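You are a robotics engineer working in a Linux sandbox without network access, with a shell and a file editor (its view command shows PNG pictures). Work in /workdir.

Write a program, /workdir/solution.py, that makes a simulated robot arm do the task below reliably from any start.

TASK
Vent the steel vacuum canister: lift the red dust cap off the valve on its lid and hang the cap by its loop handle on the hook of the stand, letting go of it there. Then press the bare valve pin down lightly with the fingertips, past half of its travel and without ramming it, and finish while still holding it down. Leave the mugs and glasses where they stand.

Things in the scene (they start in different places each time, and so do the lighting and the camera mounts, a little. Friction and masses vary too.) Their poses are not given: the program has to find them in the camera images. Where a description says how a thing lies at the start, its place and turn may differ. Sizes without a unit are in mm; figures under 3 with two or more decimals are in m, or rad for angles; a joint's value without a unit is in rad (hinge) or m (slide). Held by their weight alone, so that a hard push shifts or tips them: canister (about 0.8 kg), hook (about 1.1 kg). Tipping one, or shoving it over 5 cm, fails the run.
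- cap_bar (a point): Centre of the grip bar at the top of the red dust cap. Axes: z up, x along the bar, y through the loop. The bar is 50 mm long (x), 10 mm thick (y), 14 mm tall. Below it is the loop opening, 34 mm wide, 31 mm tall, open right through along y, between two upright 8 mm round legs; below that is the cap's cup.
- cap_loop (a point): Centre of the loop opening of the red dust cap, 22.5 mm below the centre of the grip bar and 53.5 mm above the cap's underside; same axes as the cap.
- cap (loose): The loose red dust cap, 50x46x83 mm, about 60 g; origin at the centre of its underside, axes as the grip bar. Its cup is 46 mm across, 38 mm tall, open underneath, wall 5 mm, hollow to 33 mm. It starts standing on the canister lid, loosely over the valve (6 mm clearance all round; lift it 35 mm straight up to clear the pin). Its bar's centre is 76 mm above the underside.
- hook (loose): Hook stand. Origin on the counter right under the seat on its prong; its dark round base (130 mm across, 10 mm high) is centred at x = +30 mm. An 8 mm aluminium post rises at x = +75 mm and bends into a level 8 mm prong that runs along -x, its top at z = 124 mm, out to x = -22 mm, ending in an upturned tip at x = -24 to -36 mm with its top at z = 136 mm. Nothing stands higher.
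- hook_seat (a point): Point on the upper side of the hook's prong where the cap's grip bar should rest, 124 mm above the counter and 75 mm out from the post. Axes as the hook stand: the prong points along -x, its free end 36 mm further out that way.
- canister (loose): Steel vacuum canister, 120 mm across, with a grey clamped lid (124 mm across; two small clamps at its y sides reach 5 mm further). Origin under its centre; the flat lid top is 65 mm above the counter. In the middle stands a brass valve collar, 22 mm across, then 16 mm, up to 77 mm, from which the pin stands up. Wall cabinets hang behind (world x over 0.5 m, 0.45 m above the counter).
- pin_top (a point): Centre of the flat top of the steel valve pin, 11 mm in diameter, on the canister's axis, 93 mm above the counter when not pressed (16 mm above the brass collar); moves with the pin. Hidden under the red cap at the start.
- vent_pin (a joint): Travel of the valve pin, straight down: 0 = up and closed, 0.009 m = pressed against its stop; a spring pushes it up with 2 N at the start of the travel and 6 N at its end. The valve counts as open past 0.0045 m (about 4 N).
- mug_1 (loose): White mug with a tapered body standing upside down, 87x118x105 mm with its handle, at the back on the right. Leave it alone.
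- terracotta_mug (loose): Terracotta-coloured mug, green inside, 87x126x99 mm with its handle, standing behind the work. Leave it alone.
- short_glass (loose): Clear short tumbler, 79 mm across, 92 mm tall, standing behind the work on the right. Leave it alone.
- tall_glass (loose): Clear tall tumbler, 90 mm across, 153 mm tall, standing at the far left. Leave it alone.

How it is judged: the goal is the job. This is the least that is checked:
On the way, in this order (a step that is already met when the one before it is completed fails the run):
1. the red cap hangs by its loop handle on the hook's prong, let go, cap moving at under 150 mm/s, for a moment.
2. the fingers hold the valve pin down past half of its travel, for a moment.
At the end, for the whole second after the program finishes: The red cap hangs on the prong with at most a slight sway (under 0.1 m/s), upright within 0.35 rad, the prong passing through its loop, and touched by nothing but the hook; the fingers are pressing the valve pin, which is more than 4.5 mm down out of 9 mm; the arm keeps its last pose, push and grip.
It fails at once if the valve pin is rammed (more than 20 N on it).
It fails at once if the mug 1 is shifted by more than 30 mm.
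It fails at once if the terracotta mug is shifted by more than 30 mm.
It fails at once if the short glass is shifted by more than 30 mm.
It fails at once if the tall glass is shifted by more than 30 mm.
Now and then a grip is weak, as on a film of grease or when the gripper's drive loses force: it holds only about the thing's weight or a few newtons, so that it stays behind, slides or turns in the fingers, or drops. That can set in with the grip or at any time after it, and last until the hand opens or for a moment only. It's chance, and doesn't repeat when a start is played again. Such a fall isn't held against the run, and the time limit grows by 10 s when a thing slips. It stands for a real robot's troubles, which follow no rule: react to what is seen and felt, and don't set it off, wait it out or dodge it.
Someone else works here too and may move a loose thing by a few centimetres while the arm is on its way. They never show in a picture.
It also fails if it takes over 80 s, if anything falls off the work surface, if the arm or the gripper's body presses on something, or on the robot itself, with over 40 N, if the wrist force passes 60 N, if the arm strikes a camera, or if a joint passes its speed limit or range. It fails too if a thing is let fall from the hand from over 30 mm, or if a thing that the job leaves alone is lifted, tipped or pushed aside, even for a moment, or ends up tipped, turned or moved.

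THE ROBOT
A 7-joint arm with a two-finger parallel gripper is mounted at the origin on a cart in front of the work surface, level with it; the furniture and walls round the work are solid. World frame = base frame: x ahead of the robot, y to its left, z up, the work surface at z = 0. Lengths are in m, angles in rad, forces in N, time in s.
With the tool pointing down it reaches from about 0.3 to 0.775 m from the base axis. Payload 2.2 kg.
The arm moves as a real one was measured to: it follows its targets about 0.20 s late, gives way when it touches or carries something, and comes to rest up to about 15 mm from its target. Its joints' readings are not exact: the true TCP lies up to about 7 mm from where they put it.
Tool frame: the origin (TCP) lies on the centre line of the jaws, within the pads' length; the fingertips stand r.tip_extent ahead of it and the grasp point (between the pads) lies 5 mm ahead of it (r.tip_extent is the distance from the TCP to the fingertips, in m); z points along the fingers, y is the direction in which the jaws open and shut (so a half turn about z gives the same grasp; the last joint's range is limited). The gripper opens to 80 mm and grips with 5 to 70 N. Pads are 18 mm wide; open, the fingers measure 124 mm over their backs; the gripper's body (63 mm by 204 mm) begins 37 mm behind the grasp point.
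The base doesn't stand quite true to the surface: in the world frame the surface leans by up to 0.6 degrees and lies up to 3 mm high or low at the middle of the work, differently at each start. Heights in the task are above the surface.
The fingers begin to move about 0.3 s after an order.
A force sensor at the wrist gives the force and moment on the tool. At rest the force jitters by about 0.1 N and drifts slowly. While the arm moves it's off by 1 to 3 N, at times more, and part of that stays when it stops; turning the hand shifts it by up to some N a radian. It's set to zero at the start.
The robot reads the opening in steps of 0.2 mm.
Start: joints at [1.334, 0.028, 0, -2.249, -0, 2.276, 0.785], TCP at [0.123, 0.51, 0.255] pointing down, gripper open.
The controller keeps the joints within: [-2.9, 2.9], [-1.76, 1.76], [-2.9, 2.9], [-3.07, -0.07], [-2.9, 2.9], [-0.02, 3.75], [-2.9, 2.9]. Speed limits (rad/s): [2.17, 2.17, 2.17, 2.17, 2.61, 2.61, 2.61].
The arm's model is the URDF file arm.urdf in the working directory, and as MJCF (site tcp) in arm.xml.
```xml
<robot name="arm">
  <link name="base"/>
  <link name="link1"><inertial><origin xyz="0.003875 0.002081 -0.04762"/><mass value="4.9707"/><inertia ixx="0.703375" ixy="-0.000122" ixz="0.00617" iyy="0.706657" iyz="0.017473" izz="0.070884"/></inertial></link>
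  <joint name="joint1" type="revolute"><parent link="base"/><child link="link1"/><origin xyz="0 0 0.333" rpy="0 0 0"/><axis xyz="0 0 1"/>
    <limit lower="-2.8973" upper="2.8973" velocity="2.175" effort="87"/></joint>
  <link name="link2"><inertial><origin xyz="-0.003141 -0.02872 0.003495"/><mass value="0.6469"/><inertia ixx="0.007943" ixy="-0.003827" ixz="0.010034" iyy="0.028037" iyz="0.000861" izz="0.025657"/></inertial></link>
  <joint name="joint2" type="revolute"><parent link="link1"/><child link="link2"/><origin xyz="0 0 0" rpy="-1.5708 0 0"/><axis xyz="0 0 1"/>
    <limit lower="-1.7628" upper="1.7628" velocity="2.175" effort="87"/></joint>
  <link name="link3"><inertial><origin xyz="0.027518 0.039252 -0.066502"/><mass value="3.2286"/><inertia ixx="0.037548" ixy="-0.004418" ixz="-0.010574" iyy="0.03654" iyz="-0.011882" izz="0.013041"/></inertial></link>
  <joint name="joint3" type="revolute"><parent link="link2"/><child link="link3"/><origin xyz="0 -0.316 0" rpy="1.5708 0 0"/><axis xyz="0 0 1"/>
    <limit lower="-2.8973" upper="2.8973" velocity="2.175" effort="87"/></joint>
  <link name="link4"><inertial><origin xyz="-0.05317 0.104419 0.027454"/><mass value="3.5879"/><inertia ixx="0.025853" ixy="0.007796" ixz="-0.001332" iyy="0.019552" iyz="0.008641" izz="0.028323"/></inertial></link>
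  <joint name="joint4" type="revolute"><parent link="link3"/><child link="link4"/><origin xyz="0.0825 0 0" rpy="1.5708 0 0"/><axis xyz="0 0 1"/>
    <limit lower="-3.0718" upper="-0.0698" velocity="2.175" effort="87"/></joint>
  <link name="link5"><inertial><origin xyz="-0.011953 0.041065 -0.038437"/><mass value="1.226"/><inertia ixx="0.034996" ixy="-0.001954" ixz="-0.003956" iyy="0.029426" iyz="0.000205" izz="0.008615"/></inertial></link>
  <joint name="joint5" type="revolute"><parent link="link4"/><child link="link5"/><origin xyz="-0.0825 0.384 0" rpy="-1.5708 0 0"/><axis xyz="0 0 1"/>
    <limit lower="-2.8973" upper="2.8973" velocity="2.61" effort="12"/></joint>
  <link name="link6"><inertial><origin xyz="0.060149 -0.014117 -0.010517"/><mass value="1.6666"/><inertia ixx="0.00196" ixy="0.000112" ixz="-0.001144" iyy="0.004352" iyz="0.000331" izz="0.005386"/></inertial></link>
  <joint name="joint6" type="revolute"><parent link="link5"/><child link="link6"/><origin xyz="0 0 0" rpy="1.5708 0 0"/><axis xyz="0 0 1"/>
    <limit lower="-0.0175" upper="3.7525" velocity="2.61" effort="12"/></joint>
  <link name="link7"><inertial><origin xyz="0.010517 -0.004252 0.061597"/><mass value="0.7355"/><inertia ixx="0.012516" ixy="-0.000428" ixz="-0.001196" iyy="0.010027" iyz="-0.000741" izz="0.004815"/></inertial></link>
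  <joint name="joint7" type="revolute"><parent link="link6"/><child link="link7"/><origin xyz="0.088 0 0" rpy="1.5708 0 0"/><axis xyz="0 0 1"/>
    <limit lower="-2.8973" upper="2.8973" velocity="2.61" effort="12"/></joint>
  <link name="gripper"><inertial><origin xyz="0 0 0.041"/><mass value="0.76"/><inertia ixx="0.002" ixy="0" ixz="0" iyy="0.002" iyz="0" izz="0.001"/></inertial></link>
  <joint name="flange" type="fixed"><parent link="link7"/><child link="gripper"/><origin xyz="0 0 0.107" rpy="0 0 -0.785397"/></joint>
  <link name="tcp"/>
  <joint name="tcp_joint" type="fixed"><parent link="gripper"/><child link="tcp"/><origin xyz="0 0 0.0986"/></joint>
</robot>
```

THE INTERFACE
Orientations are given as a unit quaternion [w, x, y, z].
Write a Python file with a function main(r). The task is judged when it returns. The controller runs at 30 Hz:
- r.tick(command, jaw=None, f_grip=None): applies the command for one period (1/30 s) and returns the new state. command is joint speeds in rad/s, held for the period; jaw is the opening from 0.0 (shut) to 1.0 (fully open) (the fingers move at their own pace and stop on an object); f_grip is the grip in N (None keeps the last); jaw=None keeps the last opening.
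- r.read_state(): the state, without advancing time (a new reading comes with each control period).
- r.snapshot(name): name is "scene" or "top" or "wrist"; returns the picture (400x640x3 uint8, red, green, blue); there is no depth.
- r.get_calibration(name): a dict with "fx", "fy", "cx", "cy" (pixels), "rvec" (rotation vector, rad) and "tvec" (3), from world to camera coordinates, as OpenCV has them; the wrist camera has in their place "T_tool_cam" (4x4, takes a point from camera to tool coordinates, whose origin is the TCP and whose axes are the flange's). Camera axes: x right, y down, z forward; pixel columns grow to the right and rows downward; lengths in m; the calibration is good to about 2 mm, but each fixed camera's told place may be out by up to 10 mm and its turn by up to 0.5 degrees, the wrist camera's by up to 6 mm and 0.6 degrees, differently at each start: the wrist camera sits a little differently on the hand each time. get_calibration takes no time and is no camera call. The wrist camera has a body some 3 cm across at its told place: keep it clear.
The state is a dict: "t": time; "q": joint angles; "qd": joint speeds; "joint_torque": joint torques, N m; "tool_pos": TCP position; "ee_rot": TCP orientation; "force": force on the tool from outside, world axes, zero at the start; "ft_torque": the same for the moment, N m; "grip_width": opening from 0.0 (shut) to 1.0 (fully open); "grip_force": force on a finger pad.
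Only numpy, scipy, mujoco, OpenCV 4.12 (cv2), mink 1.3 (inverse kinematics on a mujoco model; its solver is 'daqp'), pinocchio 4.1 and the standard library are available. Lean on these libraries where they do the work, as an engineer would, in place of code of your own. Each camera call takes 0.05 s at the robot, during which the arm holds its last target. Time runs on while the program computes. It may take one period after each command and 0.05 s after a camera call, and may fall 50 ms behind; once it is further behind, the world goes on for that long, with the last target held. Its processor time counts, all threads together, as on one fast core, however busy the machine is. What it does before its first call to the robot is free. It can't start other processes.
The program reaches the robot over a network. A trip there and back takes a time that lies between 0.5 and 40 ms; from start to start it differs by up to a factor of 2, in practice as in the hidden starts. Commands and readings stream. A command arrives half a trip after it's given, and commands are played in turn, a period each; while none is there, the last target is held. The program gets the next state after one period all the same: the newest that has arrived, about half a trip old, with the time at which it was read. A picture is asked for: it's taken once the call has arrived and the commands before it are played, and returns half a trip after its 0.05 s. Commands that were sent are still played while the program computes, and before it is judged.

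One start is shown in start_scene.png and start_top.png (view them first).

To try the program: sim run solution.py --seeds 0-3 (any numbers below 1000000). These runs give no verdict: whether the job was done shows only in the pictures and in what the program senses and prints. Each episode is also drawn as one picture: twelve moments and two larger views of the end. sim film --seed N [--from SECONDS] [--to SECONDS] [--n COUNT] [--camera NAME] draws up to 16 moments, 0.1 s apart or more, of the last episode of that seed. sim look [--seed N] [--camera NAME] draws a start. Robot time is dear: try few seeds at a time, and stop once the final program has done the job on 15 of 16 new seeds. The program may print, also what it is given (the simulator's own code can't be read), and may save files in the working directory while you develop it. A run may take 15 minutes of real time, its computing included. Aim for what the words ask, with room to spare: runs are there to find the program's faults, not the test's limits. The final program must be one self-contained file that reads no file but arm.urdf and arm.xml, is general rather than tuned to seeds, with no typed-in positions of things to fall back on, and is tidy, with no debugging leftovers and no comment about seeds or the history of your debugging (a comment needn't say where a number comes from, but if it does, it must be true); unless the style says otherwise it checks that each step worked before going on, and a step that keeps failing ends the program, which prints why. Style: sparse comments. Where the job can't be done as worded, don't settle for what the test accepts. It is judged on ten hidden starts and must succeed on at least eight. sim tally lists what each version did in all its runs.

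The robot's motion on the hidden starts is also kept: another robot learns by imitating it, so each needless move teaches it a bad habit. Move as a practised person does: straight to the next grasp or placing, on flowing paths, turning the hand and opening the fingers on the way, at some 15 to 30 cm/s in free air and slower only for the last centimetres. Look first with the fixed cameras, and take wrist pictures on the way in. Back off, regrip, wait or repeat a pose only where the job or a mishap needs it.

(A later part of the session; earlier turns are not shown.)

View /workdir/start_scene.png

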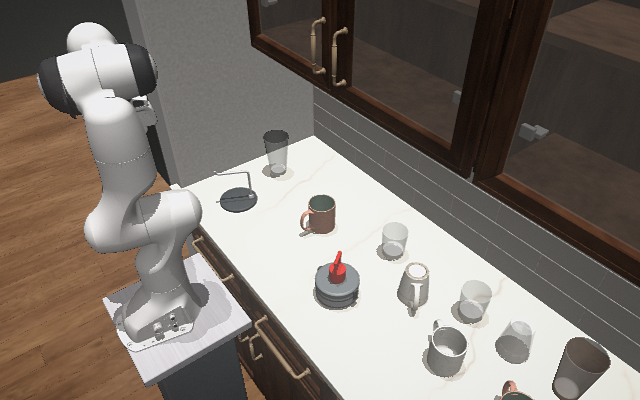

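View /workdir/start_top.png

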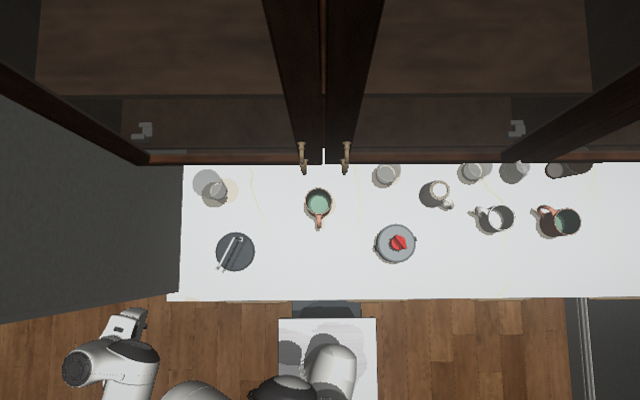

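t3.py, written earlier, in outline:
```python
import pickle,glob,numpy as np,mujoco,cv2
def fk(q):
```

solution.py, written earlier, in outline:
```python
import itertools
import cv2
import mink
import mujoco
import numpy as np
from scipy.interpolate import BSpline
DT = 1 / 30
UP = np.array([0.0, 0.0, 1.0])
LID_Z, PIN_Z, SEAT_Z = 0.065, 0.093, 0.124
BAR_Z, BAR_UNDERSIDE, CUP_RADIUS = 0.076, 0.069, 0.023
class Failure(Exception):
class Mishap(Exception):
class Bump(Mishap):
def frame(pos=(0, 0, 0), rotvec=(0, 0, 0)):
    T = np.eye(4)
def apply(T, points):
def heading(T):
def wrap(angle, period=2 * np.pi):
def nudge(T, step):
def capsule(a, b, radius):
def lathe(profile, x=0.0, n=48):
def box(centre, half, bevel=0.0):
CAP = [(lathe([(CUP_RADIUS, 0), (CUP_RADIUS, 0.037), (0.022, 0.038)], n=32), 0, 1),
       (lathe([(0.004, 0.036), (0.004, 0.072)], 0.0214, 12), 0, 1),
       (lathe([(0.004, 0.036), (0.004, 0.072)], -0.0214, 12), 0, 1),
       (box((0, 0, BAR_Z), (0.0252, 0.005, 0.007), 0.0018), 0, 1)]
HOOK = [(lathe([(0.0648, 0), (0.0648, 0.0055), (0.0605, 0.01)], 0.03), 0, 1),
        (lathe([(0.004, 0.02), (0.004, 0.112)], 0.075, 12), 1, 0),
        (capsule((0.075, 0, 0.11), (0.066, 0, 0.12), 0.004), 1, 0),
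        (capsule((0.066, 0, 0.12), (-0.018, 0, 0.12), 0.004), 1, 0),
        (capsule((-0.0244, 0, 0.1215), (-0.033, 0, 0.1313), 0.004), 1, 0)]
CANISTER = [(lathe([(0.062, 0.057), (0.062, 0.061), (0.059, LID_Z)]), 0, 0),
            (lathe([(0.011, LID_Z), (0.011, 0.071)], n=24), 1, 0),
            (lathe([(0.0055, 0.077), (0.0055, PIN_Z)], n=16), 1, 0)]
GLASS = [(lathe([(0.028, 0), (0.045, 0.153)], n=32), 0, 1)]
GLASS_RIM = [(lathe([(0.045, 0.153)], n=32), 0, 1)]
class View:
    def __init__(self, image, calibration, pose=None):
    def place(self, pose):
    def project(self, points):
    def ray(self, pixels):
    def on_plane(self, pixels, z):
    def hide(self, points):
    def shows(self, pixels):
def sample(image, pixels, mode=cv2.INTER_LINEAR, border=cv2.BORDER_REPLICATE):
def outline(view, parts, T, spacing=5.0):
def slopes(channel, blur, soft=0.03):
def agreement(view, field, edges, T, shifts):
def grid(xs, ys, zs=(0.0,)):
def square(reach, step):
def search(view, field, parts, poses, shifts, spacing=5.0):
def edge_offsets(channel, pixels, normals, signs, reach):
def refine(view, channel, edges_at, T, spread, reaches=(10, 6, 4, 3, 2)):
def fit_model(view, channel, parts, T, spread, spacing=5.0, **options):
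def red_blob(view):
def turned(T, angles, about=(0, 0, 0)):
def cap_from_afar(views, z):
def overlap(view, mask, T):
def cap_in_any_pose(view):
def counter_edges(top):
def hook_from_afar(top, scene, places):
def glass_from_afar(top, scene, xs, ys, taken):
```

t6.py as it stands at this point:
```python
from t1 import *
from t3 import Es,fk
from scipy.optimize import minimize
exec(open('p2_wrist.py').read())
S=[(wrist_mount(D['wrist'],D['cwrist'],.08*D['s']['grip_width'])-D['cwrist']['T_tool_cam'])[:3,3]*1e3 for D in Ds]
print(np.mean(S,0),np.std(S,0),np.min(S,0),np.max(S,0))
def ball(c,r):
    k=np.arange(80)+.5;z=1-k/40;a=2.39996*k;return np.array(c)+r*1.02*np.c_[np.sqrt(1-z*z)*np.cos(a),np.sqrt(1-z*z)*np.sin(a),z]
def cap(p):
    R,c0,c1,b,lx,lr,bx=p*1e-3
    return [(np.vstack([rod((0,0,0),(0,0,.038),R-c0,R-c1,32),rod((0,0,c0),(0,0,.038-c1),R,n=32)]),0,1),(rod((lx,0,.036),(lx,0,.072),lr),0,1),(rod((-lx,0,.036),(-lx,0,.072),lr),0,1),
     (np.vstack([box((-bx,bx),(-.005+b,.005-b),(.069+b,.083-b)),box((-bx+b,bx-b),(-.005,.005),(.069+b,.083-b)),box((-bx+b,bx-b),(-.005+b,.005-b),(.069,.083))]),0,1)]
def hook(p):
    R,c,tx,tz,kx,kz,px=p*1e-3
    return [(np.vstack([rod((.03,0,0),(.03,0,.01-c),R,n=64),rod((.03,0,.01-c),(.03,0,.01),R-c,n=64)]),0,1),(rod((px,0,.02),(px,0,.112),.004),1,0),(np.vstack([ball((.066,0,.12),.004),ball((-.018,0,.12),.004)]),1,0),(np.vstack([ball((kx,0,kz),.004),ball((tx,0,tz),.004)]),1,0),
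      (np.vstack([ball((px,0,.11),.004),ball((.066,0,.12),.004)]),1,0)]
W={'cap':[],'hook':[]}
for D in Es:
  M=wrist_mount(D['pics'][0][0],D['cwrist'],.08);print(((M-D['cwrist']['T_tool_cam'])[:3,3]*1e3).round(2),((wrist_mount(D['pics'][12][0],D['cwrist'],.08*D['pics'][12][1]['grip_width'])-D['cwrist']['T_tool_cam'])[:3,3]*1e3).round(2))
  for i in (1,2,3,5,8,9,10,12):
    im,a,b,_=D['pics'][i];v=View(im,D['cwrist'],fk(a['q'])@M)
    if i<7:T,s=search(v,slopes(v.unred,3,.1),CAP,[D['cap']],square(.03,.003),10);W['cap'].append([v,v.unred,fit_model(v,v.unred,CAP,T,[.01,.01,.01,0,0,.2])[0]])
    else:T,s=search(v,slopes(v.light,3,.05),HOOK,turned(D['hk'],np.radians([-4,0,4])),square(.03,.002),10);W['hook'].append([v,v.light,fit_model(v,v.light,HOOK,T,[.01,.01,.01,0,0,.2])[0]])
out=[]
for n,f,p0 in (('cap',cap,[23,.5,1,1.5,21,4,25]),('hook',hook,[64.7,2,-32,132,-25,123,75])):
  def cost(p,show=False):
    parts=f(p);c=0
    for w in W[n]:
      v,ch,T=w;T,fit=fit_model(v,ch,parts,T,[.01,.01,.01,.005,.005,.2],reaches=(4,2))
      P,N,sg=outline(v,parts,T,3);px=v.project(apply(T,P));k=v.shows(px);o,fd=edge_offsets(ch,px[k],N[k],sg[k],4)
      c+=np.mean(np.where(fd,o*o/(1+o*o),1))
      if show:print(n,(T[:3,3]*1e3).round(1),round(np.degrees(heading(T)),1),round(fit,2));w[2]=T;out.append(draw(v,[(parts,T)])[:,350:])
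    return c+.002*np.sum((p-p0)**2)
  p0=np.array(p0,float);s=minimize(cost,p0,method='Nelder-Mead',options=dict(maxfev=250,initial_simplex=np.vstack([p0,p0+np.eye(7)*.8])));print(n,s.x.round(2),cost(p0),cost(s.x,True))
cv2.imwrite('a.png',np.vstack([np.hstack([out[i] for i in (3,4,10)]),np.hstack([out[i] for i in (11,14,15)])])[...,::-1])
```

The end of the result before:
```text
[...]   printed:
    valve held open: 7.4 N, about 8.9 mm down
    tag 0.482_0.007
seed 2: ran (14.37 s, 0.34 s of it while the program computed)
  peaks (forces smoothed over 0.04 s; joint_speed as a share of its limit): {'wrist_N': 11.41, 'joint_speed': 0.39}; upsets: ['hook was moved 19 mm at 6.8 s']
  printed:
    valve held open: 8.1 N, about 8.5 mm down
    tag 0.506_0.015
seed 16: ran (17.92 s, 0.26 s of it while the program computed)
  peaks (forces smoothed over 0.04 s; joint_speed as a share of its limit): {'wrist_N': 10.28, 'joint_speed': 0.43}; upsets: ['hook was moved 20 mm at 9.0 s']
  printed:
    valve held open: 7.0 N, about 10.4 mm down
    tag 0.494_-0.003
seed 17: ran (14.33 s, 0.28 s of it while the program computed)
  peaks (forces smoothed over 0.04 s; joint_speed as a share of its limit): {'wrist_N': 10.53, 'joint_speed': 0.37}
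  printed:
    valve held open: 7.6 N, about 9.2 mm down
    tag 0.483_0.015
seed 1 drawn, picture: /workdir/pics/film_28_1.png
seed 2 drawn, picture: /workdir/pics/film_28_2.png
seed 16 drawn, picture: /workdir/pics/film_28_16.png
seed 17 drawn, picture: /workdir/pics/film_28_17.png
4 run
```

```bash
cd /workdir; python an.py 0.506_0.015 0.494_-0.003
```

View /workdir/a.png

View /workdir/pics/film_28_16.png

```text
d/r0.506_0.015.pkl
3 wrist 2.27 CAP [395.8 256.3  60.3] [-0.   0.  -3.2] fit 0.15 tcp [326. 257. 240.] w 77.9
3 wrist 2.27 CAP [401.2 243.2  65.8] [ 0.  -0.1 -4.2] fit 0.74 tcp [326. 257. 240.] w 77.9
4 wrist 2.62 CAP [398.5 242.5  66.1] [ 0.  -0.3 -5.5] fit 0.90 tcp [395. 252. 206.] w 77.9
5 wrist 6.27 CAP [-2.9  0.3 79.2] [-126.7 -127.3    0.4] fit 0.66 tcp [ 339. -122.  250.] w 49.3
5 wrist 6.27 HOOK [ 376.5 -222.1    0.8] [  0.3  -0.1 -32.2] fit 0.79 tcp [ 339. -122.  250.] w 49.3
6 wrist 6.66 CAP [-2.9  0.5 79.2] [-126.7 -127.4    0.5] fit 0.67 tcp [ 302. -166.  223.] w 49.3
6 wrist 6.66 HOOK [ 376.6 -221.6   -0.8] [  0.2  -0.1 -31.1] fit 0.84 tcp [ 302. -166.  223.] w 49.3
7 wrist 7.11 CAP [-3.1  0.3 79.8] [-126.7 -127.2    0.6] fit 0.70 tcp [ 318. -186.  150.] w 49.3
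7 wrist 7.11 HOOK [ 376.3 -220.2   -2. ] [  0.2  -0.1 -30.5] fit 0.41 tcp [ 318. -186.  150.] w 49.3
7 wrist 7.11 HOOK [ 393.3 -230.5    1.1] [  0.   -0.4 -31.1] fit 0.90 tcp [ 318. -186.  150.] w 49.3
8 wrist 8.16 CAP [-2.6  0.2 79.7] [-126.1 -127.     1. ] fit 0.63 tcp [ 389. -228.  154.] w 49.3
8 wrist 8.16 HOOK [ 392.8 -230.9    0.6] [ -0.2  -0.4 -31. ] fit 0.92 tcp [ 389. -228.  154.] w 49.3
9 wrist 9.34 CAP [ 396.4 -233.9   51.8] [  -1.    -0.6 -120.4] fit 0.81 tcp [ 400. -233.  176.] w 71.3
10 wrist 11.00 CANISTER [396.3 249.6   0.6] [-0.1 -0.1  0. ] fit 0.81 tcp [398. 168. 206.] w 0.4
11 wrist 11.35 CANISTER [396.9 247.1   2.5] [-0.  -0.1  0. ] fit 0.81 tcp [398. 239. 175.] w 0.4
d/r0.494_-0.003.pkl
3 wrist 4.25 CAP [ 387.7 -395.3   66. ] [ -0.   -0.  -33.3] fit 0.91 tcp [ 414. -323.  245.] w 44.9
4 wrist 4.57 CAP [ 388.1 -391.6   68.7] [ -0.2   0.  -33.1] fit 0.92 tcp [ 389. -381.  219.] w 44.9
5 wrist 8.89 CAP [-0.6 -0.  83. ] [  0.  176.9  -0. ] fit 1.00 tcp [392. 229. 288.] w 9.8
5 wrist 8.89 HOOK [482.3 307.7   7.7] [-0.1 -0.  24. ] fit 0.96 tcp [392. 229. 288.] w 9.8
6 wrist 9.24 CAP [-0.4  0.  82.9] [  0.  176.9  -0.2] fit 1.00 tcp [398. 271. 234.] w 9.8
6 wrist 9.24 HOOK [485.4 303.5   4.6] [-0.1 -0.  25.2] fit 0.28 tcp [398. 271. 234.] w 9.8
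6 wrist 9.24 HOOK [501.4 303.4   7.6] [-0.2 -0.3 23.9] fit 0.95 tcp [398. 271. 234.] w 9.8
7 wrist 9.76 CAP [-0.6 -0.2 83. ] [-1.000e-01  1.762e+02 -1.000e-01] fit 1.00 tcp [438. 271. 163.] w 9.8
7 wrist 9.76 HOOK [500.2 302.    6.9] [-0.3 -0.5 24.1] fit 0.94 tcp [438. 271. 163.] w 9.8
8 wrist 10.58 CAP [-0.4 -0.1 83. ] [ -0. 177.   0.] fit 0.82 tcp [494. 295. 163.] w 9.8
8 wrist 10.58 HOOK [501.  301.6   5.7] [-0.3 -0.6 24.2] fit 0.91 tcp [494. 295. 163.] w 9.8
9 wrist 11.77 CAP [507.4 298.3  54.8] [ -0.7  -2.5 -65.9] fit 0.81 tcp [503. 301. 182.] w 18.8
10 wrist 14.45 CANISTER [ 386.  -391.1    8. ] [ 0.1 -0.   0. ] fit 0.81 tcp [ 379. -309.  198.] w 0.4
11 wrist 14.84 CANISTER [ 384.8 -391.6    8.3] [ 0.  -0.1 -0. ] fit 0.79 tcp [ 388. -384.  173.] w 0.4
```

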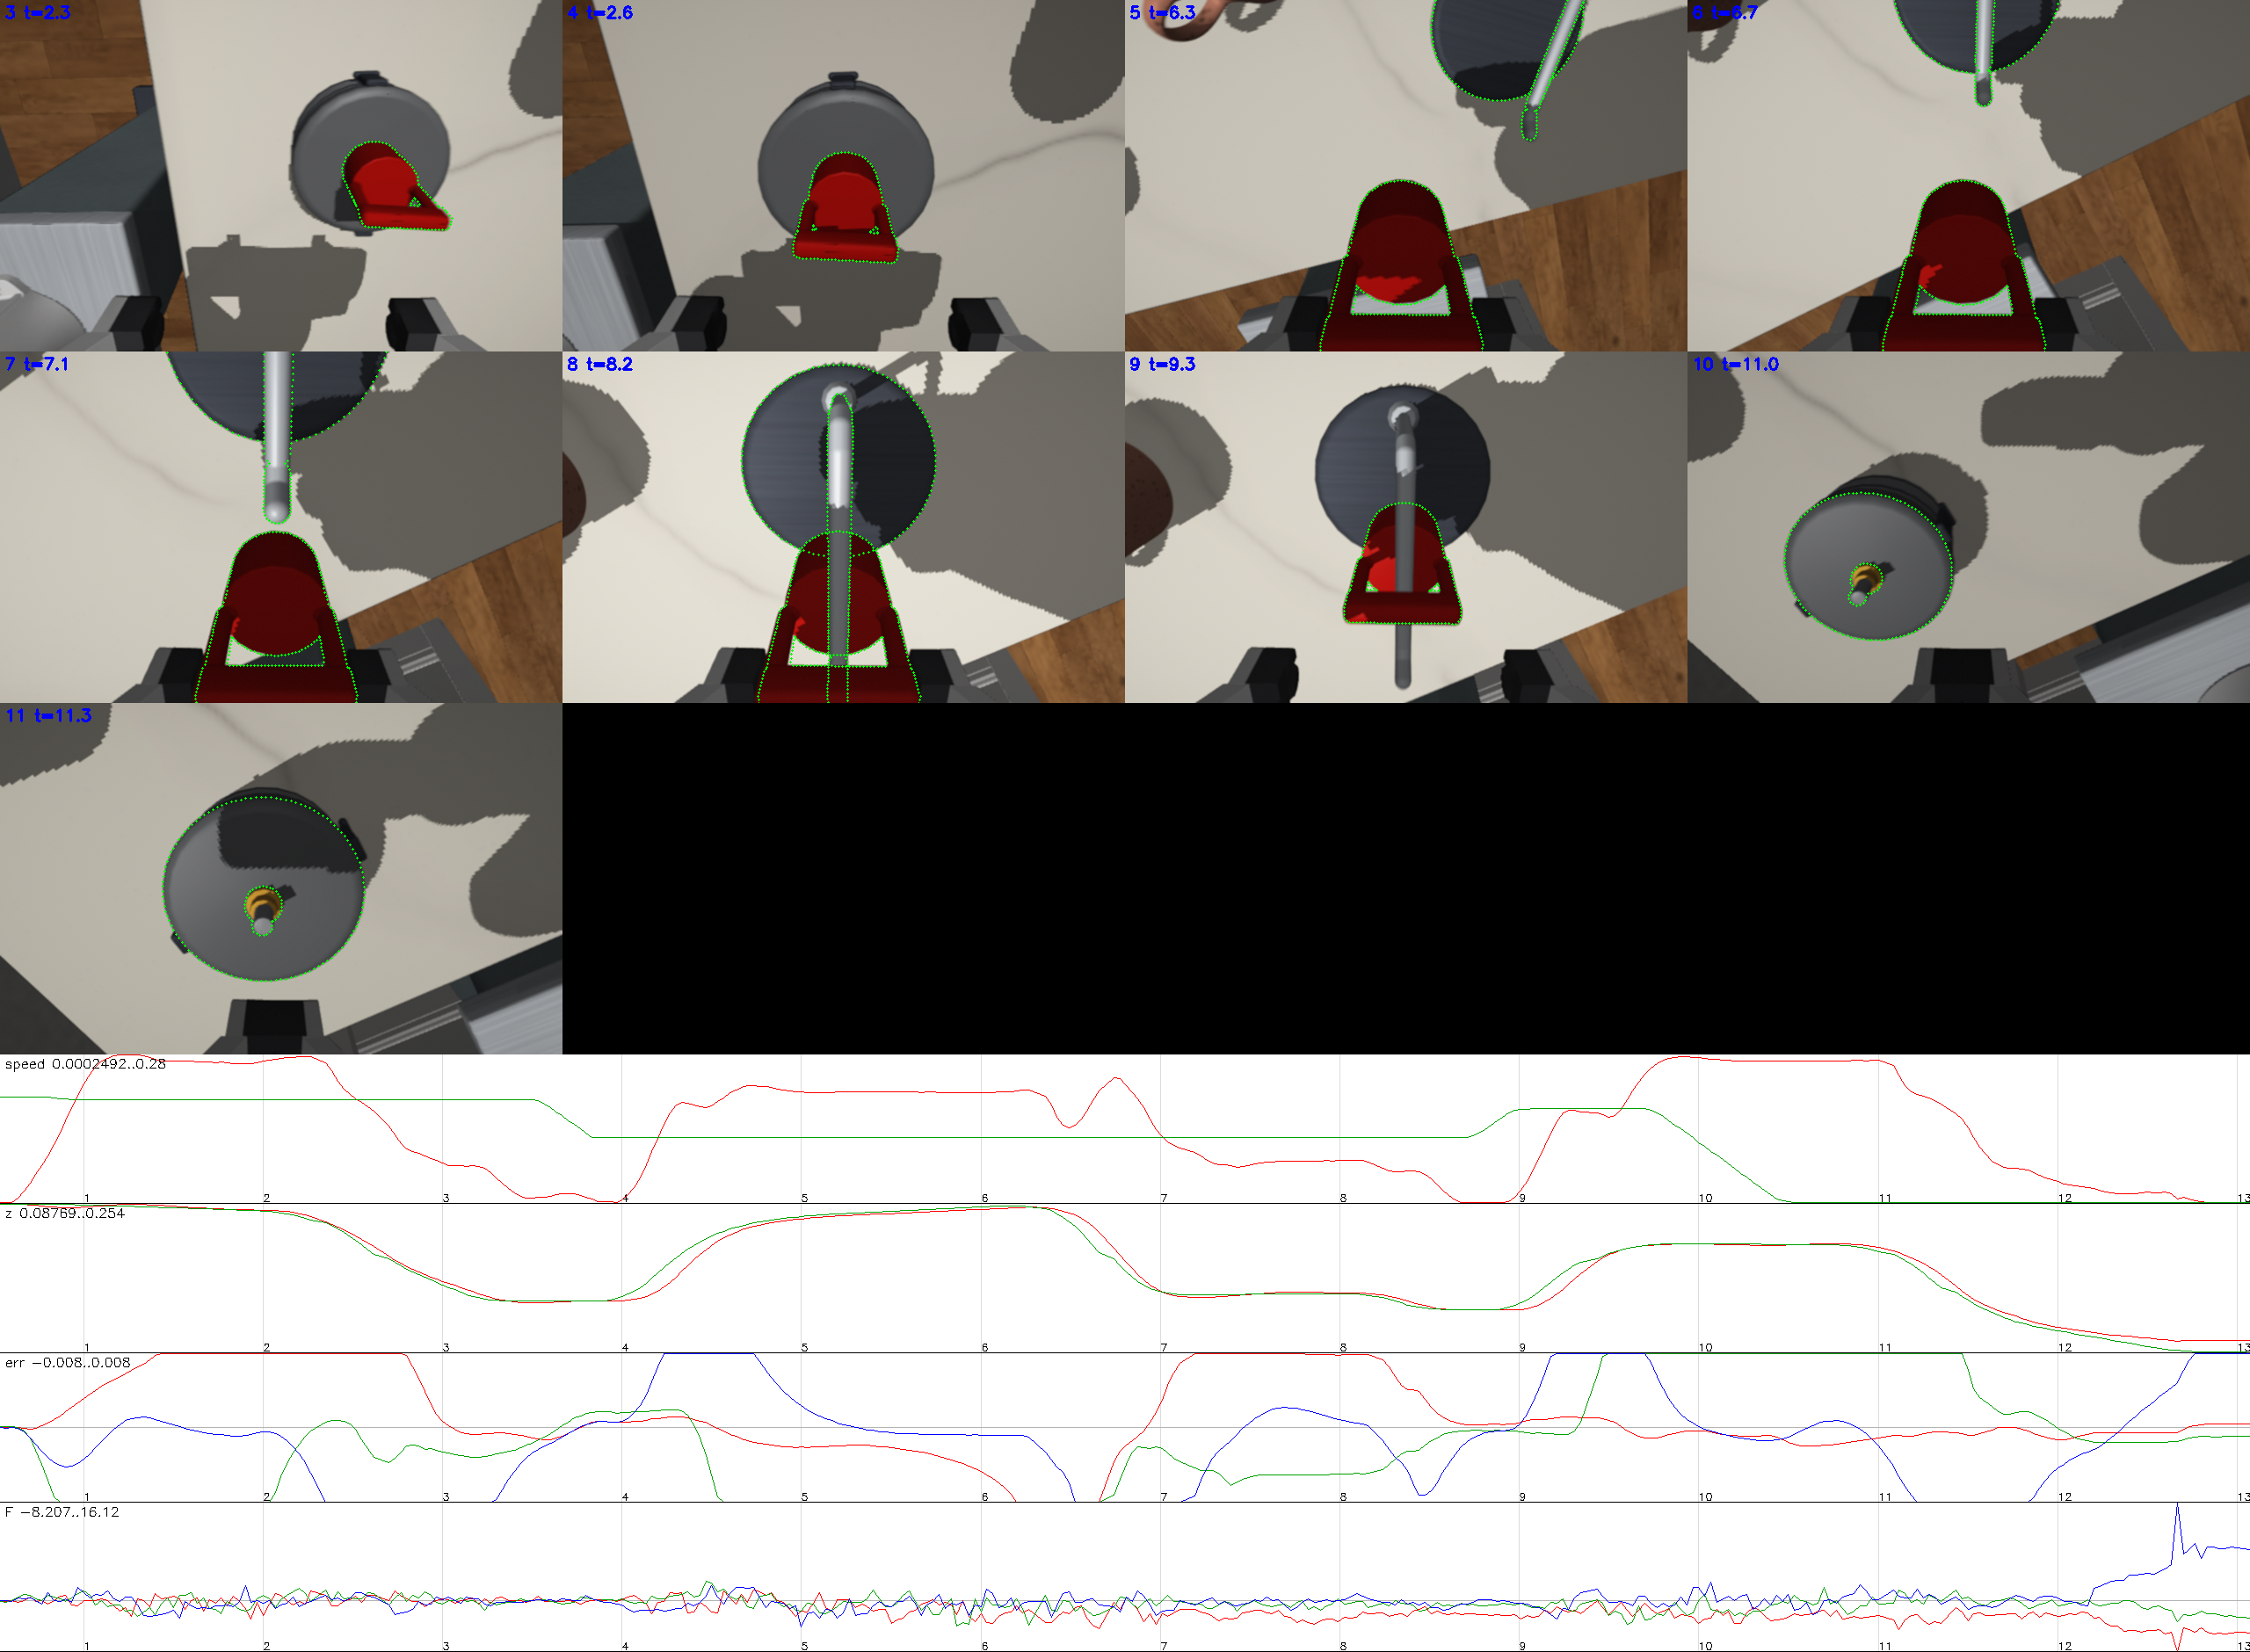

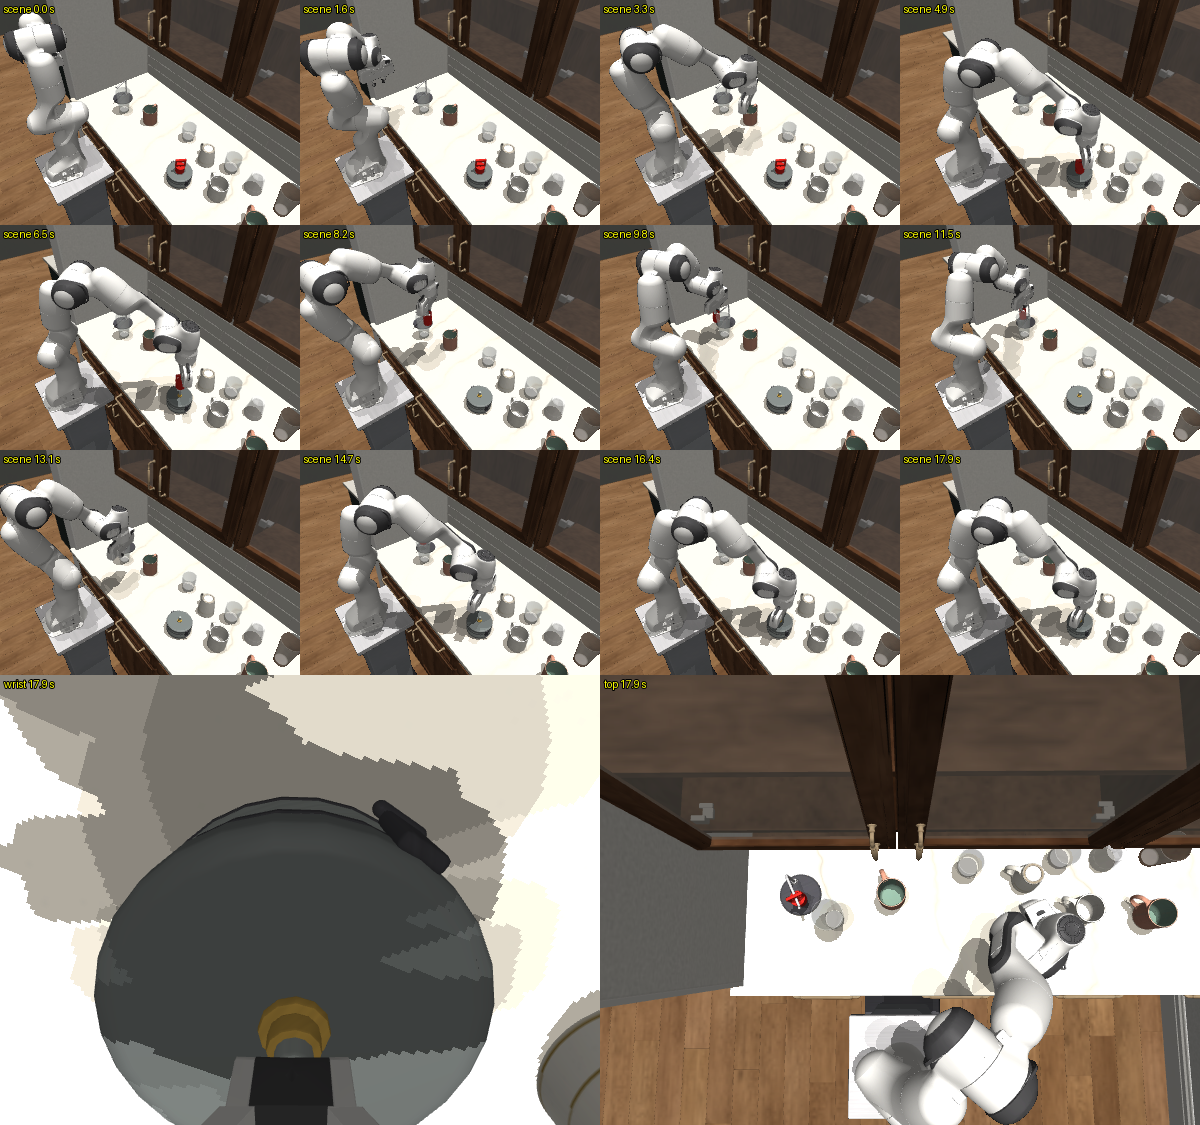

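```bash
cd /workdir; cat > t9.py <<'E'
from solution import *
import pickle,glob,os,sys
from t3 import fk
for f in sorted(glob.glob('d/r*.pkl'),key=os.path.getmtime)[-int(sys.argv[1]):]:
    L=pickle.load(open(f,'rb'));F=L['fits'];hk=[x for x in F if x[1]=='HOOK'][-1];c=[x for x in F if x[1]=='CAP'][-1]
    nm,im,st=L['pics'][c[0]];v=View(im,L['cal'][nm],c[2]);v.hidden|=cv2.dilate(v.red,np.ones((9,9),np.uint8))
    T,fit=fit_model(v,v.light,HOOK,hk[4],(0.01, 0.01, 0.006, 0.005, 0.005, 0.1));rel=np.linalg.inv(T)@c[4]
    print(f,'hook shift',((T-hk[4])[:3,3]*1e3).round(1),'%.2f'%fit,'bar',(apply(rel,.069*UP)*1e3).round(1),'tilt %.3f'%np.arccos(rel[2,2]))
    ih=[x for x in F if x[1]=='CAP' and x[0]==hk[0]][-1][4];t0=L['pics'][hk[0]][2]['t']
    lg=[l[1] for l in L['log']];P=np.array([np.r_[s['t'],apply(np.linalg.inv(hk[4])@fk(s['q'])@ih,.069*UP)*1e3,s['force'],s['grip_width']*80] for s in lg if t0-1.5<s['t']<t0+1])
    print('  ',' | '.join('%.0f %.1f %.1f F%.1f'%(p[1],p[2],p[3],p[6]) for p in P[::5]))
    fo=np.zeros(3);lv=np.zeros(3);m=[]
    for s in lg:
        fo+=.35*(s['force']-fo);lv+=(.025 if t0-2<s['t']<t0 else .08)*(fo-lv);m.append((s['t'],np.linalg.norm(fo-lv)))
    m=np.array(m);print('   dev thread %.1f all %.1f'%(m[(m[:,0]>t0-2)&(m[:,0]<t0),1].max(),m[m[:,0]<t0+2,1].max()))
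    z=[x for x in F if x[1]=='CANISTER'][-1][4][2,3]+.093+.0136
    print('  ',' '.join('%.1f/%.1f'%((z-s['tool_pos'][2])*1e3,s['force'][2]) for s in lg[-75:] if z-s['tool_pos'][2]>-.012))
E
python t9.py 4
```

```text
d/r0.483_0.015.pkl hook shift [ 0.2 -0.1 -0. ] 0.97 bar [  5.   -0.9 121. ] tilt 0.033
   -88 34.7 221.2 F-0.9 | -86 11.3 204.0 F0.3 | -82 3.5 166.5 F-1.4 | -76 1.2 145.1 F-2.7 | -58 1.0 139.7 F-1.4 | -47 0.6 141.4 F-0.8 | -36 0.1 142.8 F-0.3 | -23 -0.0 142.6 F-1.9 | -10 -0.3 141.7 F-1.2 | 2 -0.3 134.8 F-0.4 | 4 -0.5 126.3 F-2.1 | 5 -0.6 123.8 F-0.8 | 5 -0.6 123.8 F0.0 | 5 -0.7 125.3 F-0.3
   dev thread 2.3 all 2.6
   -11.0/0.0 -9.5/0.5 -8.2/-0.0 -7.0/0.3 -5.7/0.4 -4.6/0.6 -3.5/0.9 -2.3/0.5 -1.2/0.3 -0.0/0.3 0.9/2.1 1.6/1.9 2.3/2.6 2.8/2.9 3.3/3.3 3.8/3.8 4.3/3.6 4.9/3.5 5.5/3.8 6.1/4.9 6.8/5.0 7.4/5.3 8.0/6.1 8.7/5.9 9.3/10.6 9.3/9.4 9.2/8.9 9.2/7.9 9.2/7.8 9.2/8.0 9.2/7.7 9.2/7.5 9.2/7.9 9.2/7.7 9.2/7.6 9.2/7.6 9.2/7.8
d/r0.482_0.007.pkl hook shift [ 0.1  0.2 -1.3] 0.86 bar [  6.   -0.5 120.8] tilt 0.026
   -79 -19.0 222.8 F0.6 | -89 -3.6 205.3 F-0.4 | -89 -0.7 167.2 F-1.3 | -81 -0.2 145.1 F-2.8 | -62 -0.3 139.1 F-0.5 | -50 0.4 141.3 F-1.1 | -38 -0.2 143.0 F-1.0 | -25 -0.5 143.1 F-1.0 | -11 -0.4 142.4 F0.6 | 2 -1.0 136.6 F-0.5 | 5 -0.6 127.1 F-0.2 | 5 -0.6 123.0 F-0.9 | 5 -0.3 123.1 F0.1 | 5 0.1 124.2 F-0.5
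   dev thread 3.5 all 3.5
   -11.4/-0.5 -9.8/-0.0 -8.5/0.2 -7.3/0.1 -6.1/-0.3 -5.1/0.0 -4.1/0.4 -3.1/0.1 -2.1/0.9 -1.1/1.2 -0.0/2.9 0.9/2.9 1.7/3.0 2.3/3.2 2.9/3.5 3.4/3.8 4.0/3.7 4.5/3.6 5.1/4.0 5.6/4.3 6.2/4.4 6.7/4.6 7.2/5.3 7.8/5.4 8.2/5.4 8.7/5.8 9.0/12.2 8.9/6.6 9.0/7.4 8.9/7.8 8.9/6.4 8.9/7.3 9.0/7.0 9.0/7.1 9.0/7.1 9.0/7.0 9.0/7.2 8.9/7.1 8.9/7.1
d/r0.506_0.015.pkl hook shift [-0.2  0.   0.5] 0.94 bar [  5.7   0.5 119.6] tilt 0.018
   -110 3.0 193.7 F-1.0 | -106 0.2 158.4 F0.7 | -94 -0.1 140.3 F-1.5 | -74 -0.7 138.8 F0.5 | -62 -0.7 140.8 F-0.5 | -50 -0.6 143.3 F0.1 | -37 -0.5 144.0 F-0.2 | -24 -0.3 143.2 F-0.1 | -10 -0.3 142.5 F0.8 | 2 -0.1 136.2 F0.2 | 4 -0.1 126.9 F-1.1 | 4 -0.1 123.6 F-0.5 | 4 -0.1 123.7 F0.3 | 5 -0.1 124.5 F-0.3
   dev thread 1.7 all 2.6
   -11.1/0.6 -9.5/0.7 -8.0/0.8 -6.7/0.6 -5.5/-0.0 -4.5/-0.1 -3.4/-0.2 -2.4/-0.6 -1.4/-0.8 -0.5/2.1 0.4/2.4 1.2/2.8 1.8/3.2 2.5/3.4 3.0/3.4 3.6/4.2 4.3/4.2 4.8/4.4 5.5/4.5 6.2/4.3 6.8/4.8 7.5/5.2 8.2/6.0 8.7/16.1 8.5/7.6 8.5/8.5 8.6/9.4 8.5/6.9 8.5/8.9 8.6/8.9 8.5/8.6 8.5/8.6 8.5/8.8 8.5/8.6 8.5/8.5 8.5/8.4
d/r0.494_-0.003.pkl hook shift [ 0.2  0.1 -0.1] 0.87 bar [  4.6  -3.8 118. ] tilt 0.033
   -111 12.2 237.2 F0.6 | -101 13.9 197.7 F-0.1 | -97 8.7 165.9 F-1.4 | -81 3.0 148.2 F-2.3 | -57 -0.6 143.2 F-0.9 | -47 -1.2 143.3 F-1.8 | -36 -1.5 143.8 F-2.2 | -23 -1.1 143.7 F-1.2 | -10 -0.4 143.3 F-0.4 | 2 0.2 136.6 F-1.0 | 4 -0.0 127.3 F-0.7 | 4 -0.2 124.1 F-1.1 | 4 -0.0 124.2 F-0.1 | 5 0.7 124.7 F-1.4
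   dev thread 2.6 all 2.6
   -10.8/0.0 -9.1/0.7 -7.5/-0.5 -6.2/0.8 -5.0/0.5 -4.0/0.2 -2.9/0.4 -2.0/0.4 -1.1/0.8 -0.0/0.1 1.0/-0.0 1.9/2.3 2.7/2.3 3.4/2.4 3.9/3.0 4.4/3.4 4.9/3.3 5.5/3.5 6.0/4.0 6.6/4.1 7.2/4.4 7.9/5.1 8.6/4.8 9.3/5.6 9.9/6.0 10.5/10.2 10.5/7.2 10.3/6.0 10.4/7.1 10.4/7.9 10.4/6.0 10.4/8.6 10.4/7.2 10.4/7.4 10.4/7.3 10.4/7.2 10.4/7.2 10.4/7.3
```

```bash
cd /workdir; cat > t10.py <<'E'
from solution import *
import pickle,glob,os,sys
from t3 import fk
from scipy.optimize import minimize
def cap(p):
    R,c1,b,lx,lr,bx=p*1e-3
    return [(lathe([(R, 0), (R, 0.038-c1), (R-c1, 0.038)], n=32), 0, 1),(lathe([(lr, 0.036), (lr, 0.072)], lx, 12), 0, 1),(lathe([(lr, 0.036), (lr, 0.072)], -lx, 12), 0, 1),(box((0, 0, BAR_Z), (bx, 0.005, 0.007), b), 0, 1)]
items=[]
for f in sorted(glob.glob('d/r*.pkl'),key=os.path.getmtime)[:6]:
    L=pickle.load(open(f,'rb'));F=L['fits'];C={x[0]:x for x in F if x[1]=='CAP'};hk=[x for x in F if x[1]=='HOOK'][-1];can=[x for x in F if x[1]=='CANISTER'][-1]
    for k in (4,6,9):
        if k not in C:continue
        nm,im,st=L['pics'][k];v=View(im,L['cal'][nm],C[k][2]);R,G,B=[c.astype('f4') for c in cv2.split(im)];v.lin=-(R-G-1.5*(G-B))/100
        tool=np.eye(4) if k==6 else fk(st['q']);half=st['grip_width']*.04
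        for side in (1,-1):v.hide(apply(tool, box((0, side * (half + 0.008), -0.008), (0.011, 0.0095, 0.0165))))
        ref={4:can[4][2,3]+.065,6:0,9:hk[4][2,3]+.055}[k];items.append((k,v,C[k][4],ref))
def ev(parts,ch,show=True):
    c=0;out={4:[],6:[],9:[]}
    for k,v,T,ref in items:
        T,fit=fit_model(v,getattr(v,ch),parts,T,(.01,.01,.01,.02,.02,.1),reaches=(3,2,2));out[k].append('%.1f(%.2f)'%((T[2,3]-ref)*1e3,fit))
        P,N,sg=outline(v,parts,T,3);px=v.project(apply(T,P));s=v.shows(px);o,fd=edge_offsets(getattr(v,ch),px[s],N[s],sg[s],4);c+=np.mean(np.where(fd,o*o/(1+o*o),1))
    if show:
        print(ch,c)
        for k in out:print('  ',k,*out[k])
    return c
ev(CAP,'unred');ev(CAP,'lin')
p0=np.array([22.9,1,1.5,21,4,25.]);ev(cap(p0),'lin')
s=minimize(lambda p:ev(cap(p),'lin',False)+.05*np.sum((p-p0)**2),p0,method='Nelder-Mead',options=dict(maxfev=200,initial_simplex=np.vstack([p0,p0+np.eye(6)*.5])));print(s.x.round(2));ev(cap(s.x),'lin')
o=[]
for k,v,T,_ in [items[i] for i in (1,3,len(items)-1)]:
    T,_=fit_model(v,v.lin,cap(s.x),T,(.01,.01,.01,.02,.02,.1),reaches=(3,2,2));im=cv2.resize(cv2.convertScaleAbs(v.image,alpha=2),None,fx=4,fy=4,interpolation=cv2.INTER_CUBIC)
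    for p in v.project(apply(T,outline(v,cap(s.x),T,3)[0])):cv2.circle(im,tuple(int(round(a)) for a in (p+.5)*4-.5),1,(0,255,0),1)
    o.append(im[600:,850:1700])
cv2.imwrite('a.png',np.hstack(o)[...,::-1])
E
python t10.py
```

View /workdir/a.png

```text
unred 3.372870217995946
   4 -2.5(0.98) -2.8(0.93) -2.0(0.95) -2.6(0.99) -1.6(1.00) -4.2(0.95)
   6 80.5(0.80) 82.8(1.00) 79.3(0.79) 78.5(0.81) 80.7(0.72) 82.9(1.00)
   9 -3.0(0.90) -4.5(0.90) -3.8(0.82) -5.9(0.82)
lin 3.1001163612880087
   4 -2.3(0.99) -3.4(0.96) -2.2(0.97) -2.7(0.98) -2.8(0.99) -4.7(0.97)
   6 80.2(0.80) 82.6(0.95) 79.1(0.83) 78.1(0.82) 80.5(0.79) 82.1(1.00)
   9 -2.6(0.91) -4.1(0.94) -3.1(0.84) -5.0(0.84)
lin 3.5978372314395624
   4 -2.1(0.81) -2.8(0.94) -1.9(0.91) -2.4(0.94) -2.2(0.94) -4.0(0.97)
   6 78.3(0.81) 82.0(0.95) 81.5(0.83) 77.7(0.79) 80.1(0.73) 81.6(1.00)
   9 -2.6(0.84) -3.9(0.85) -2.8(0.86) -4.7(0.82)
[22.7   1.81  2.09 21.42  3.91 24.87]
lin 2.27056555173812
   4 -0.5(0.98) -0.4(0.94) -0.4(0.97) -0.7(0.97) -1.3(0.95) -1.6(0.99)
   6 80.5(0.95) 80.1(0.95) 78.4(0.96) 75.2(0.94) 77.6(0.95) 79.7(1.00)
   9 -1.1(0.94) -2.5(0.94) -1.6(0.89) -3.0(0.83)
```

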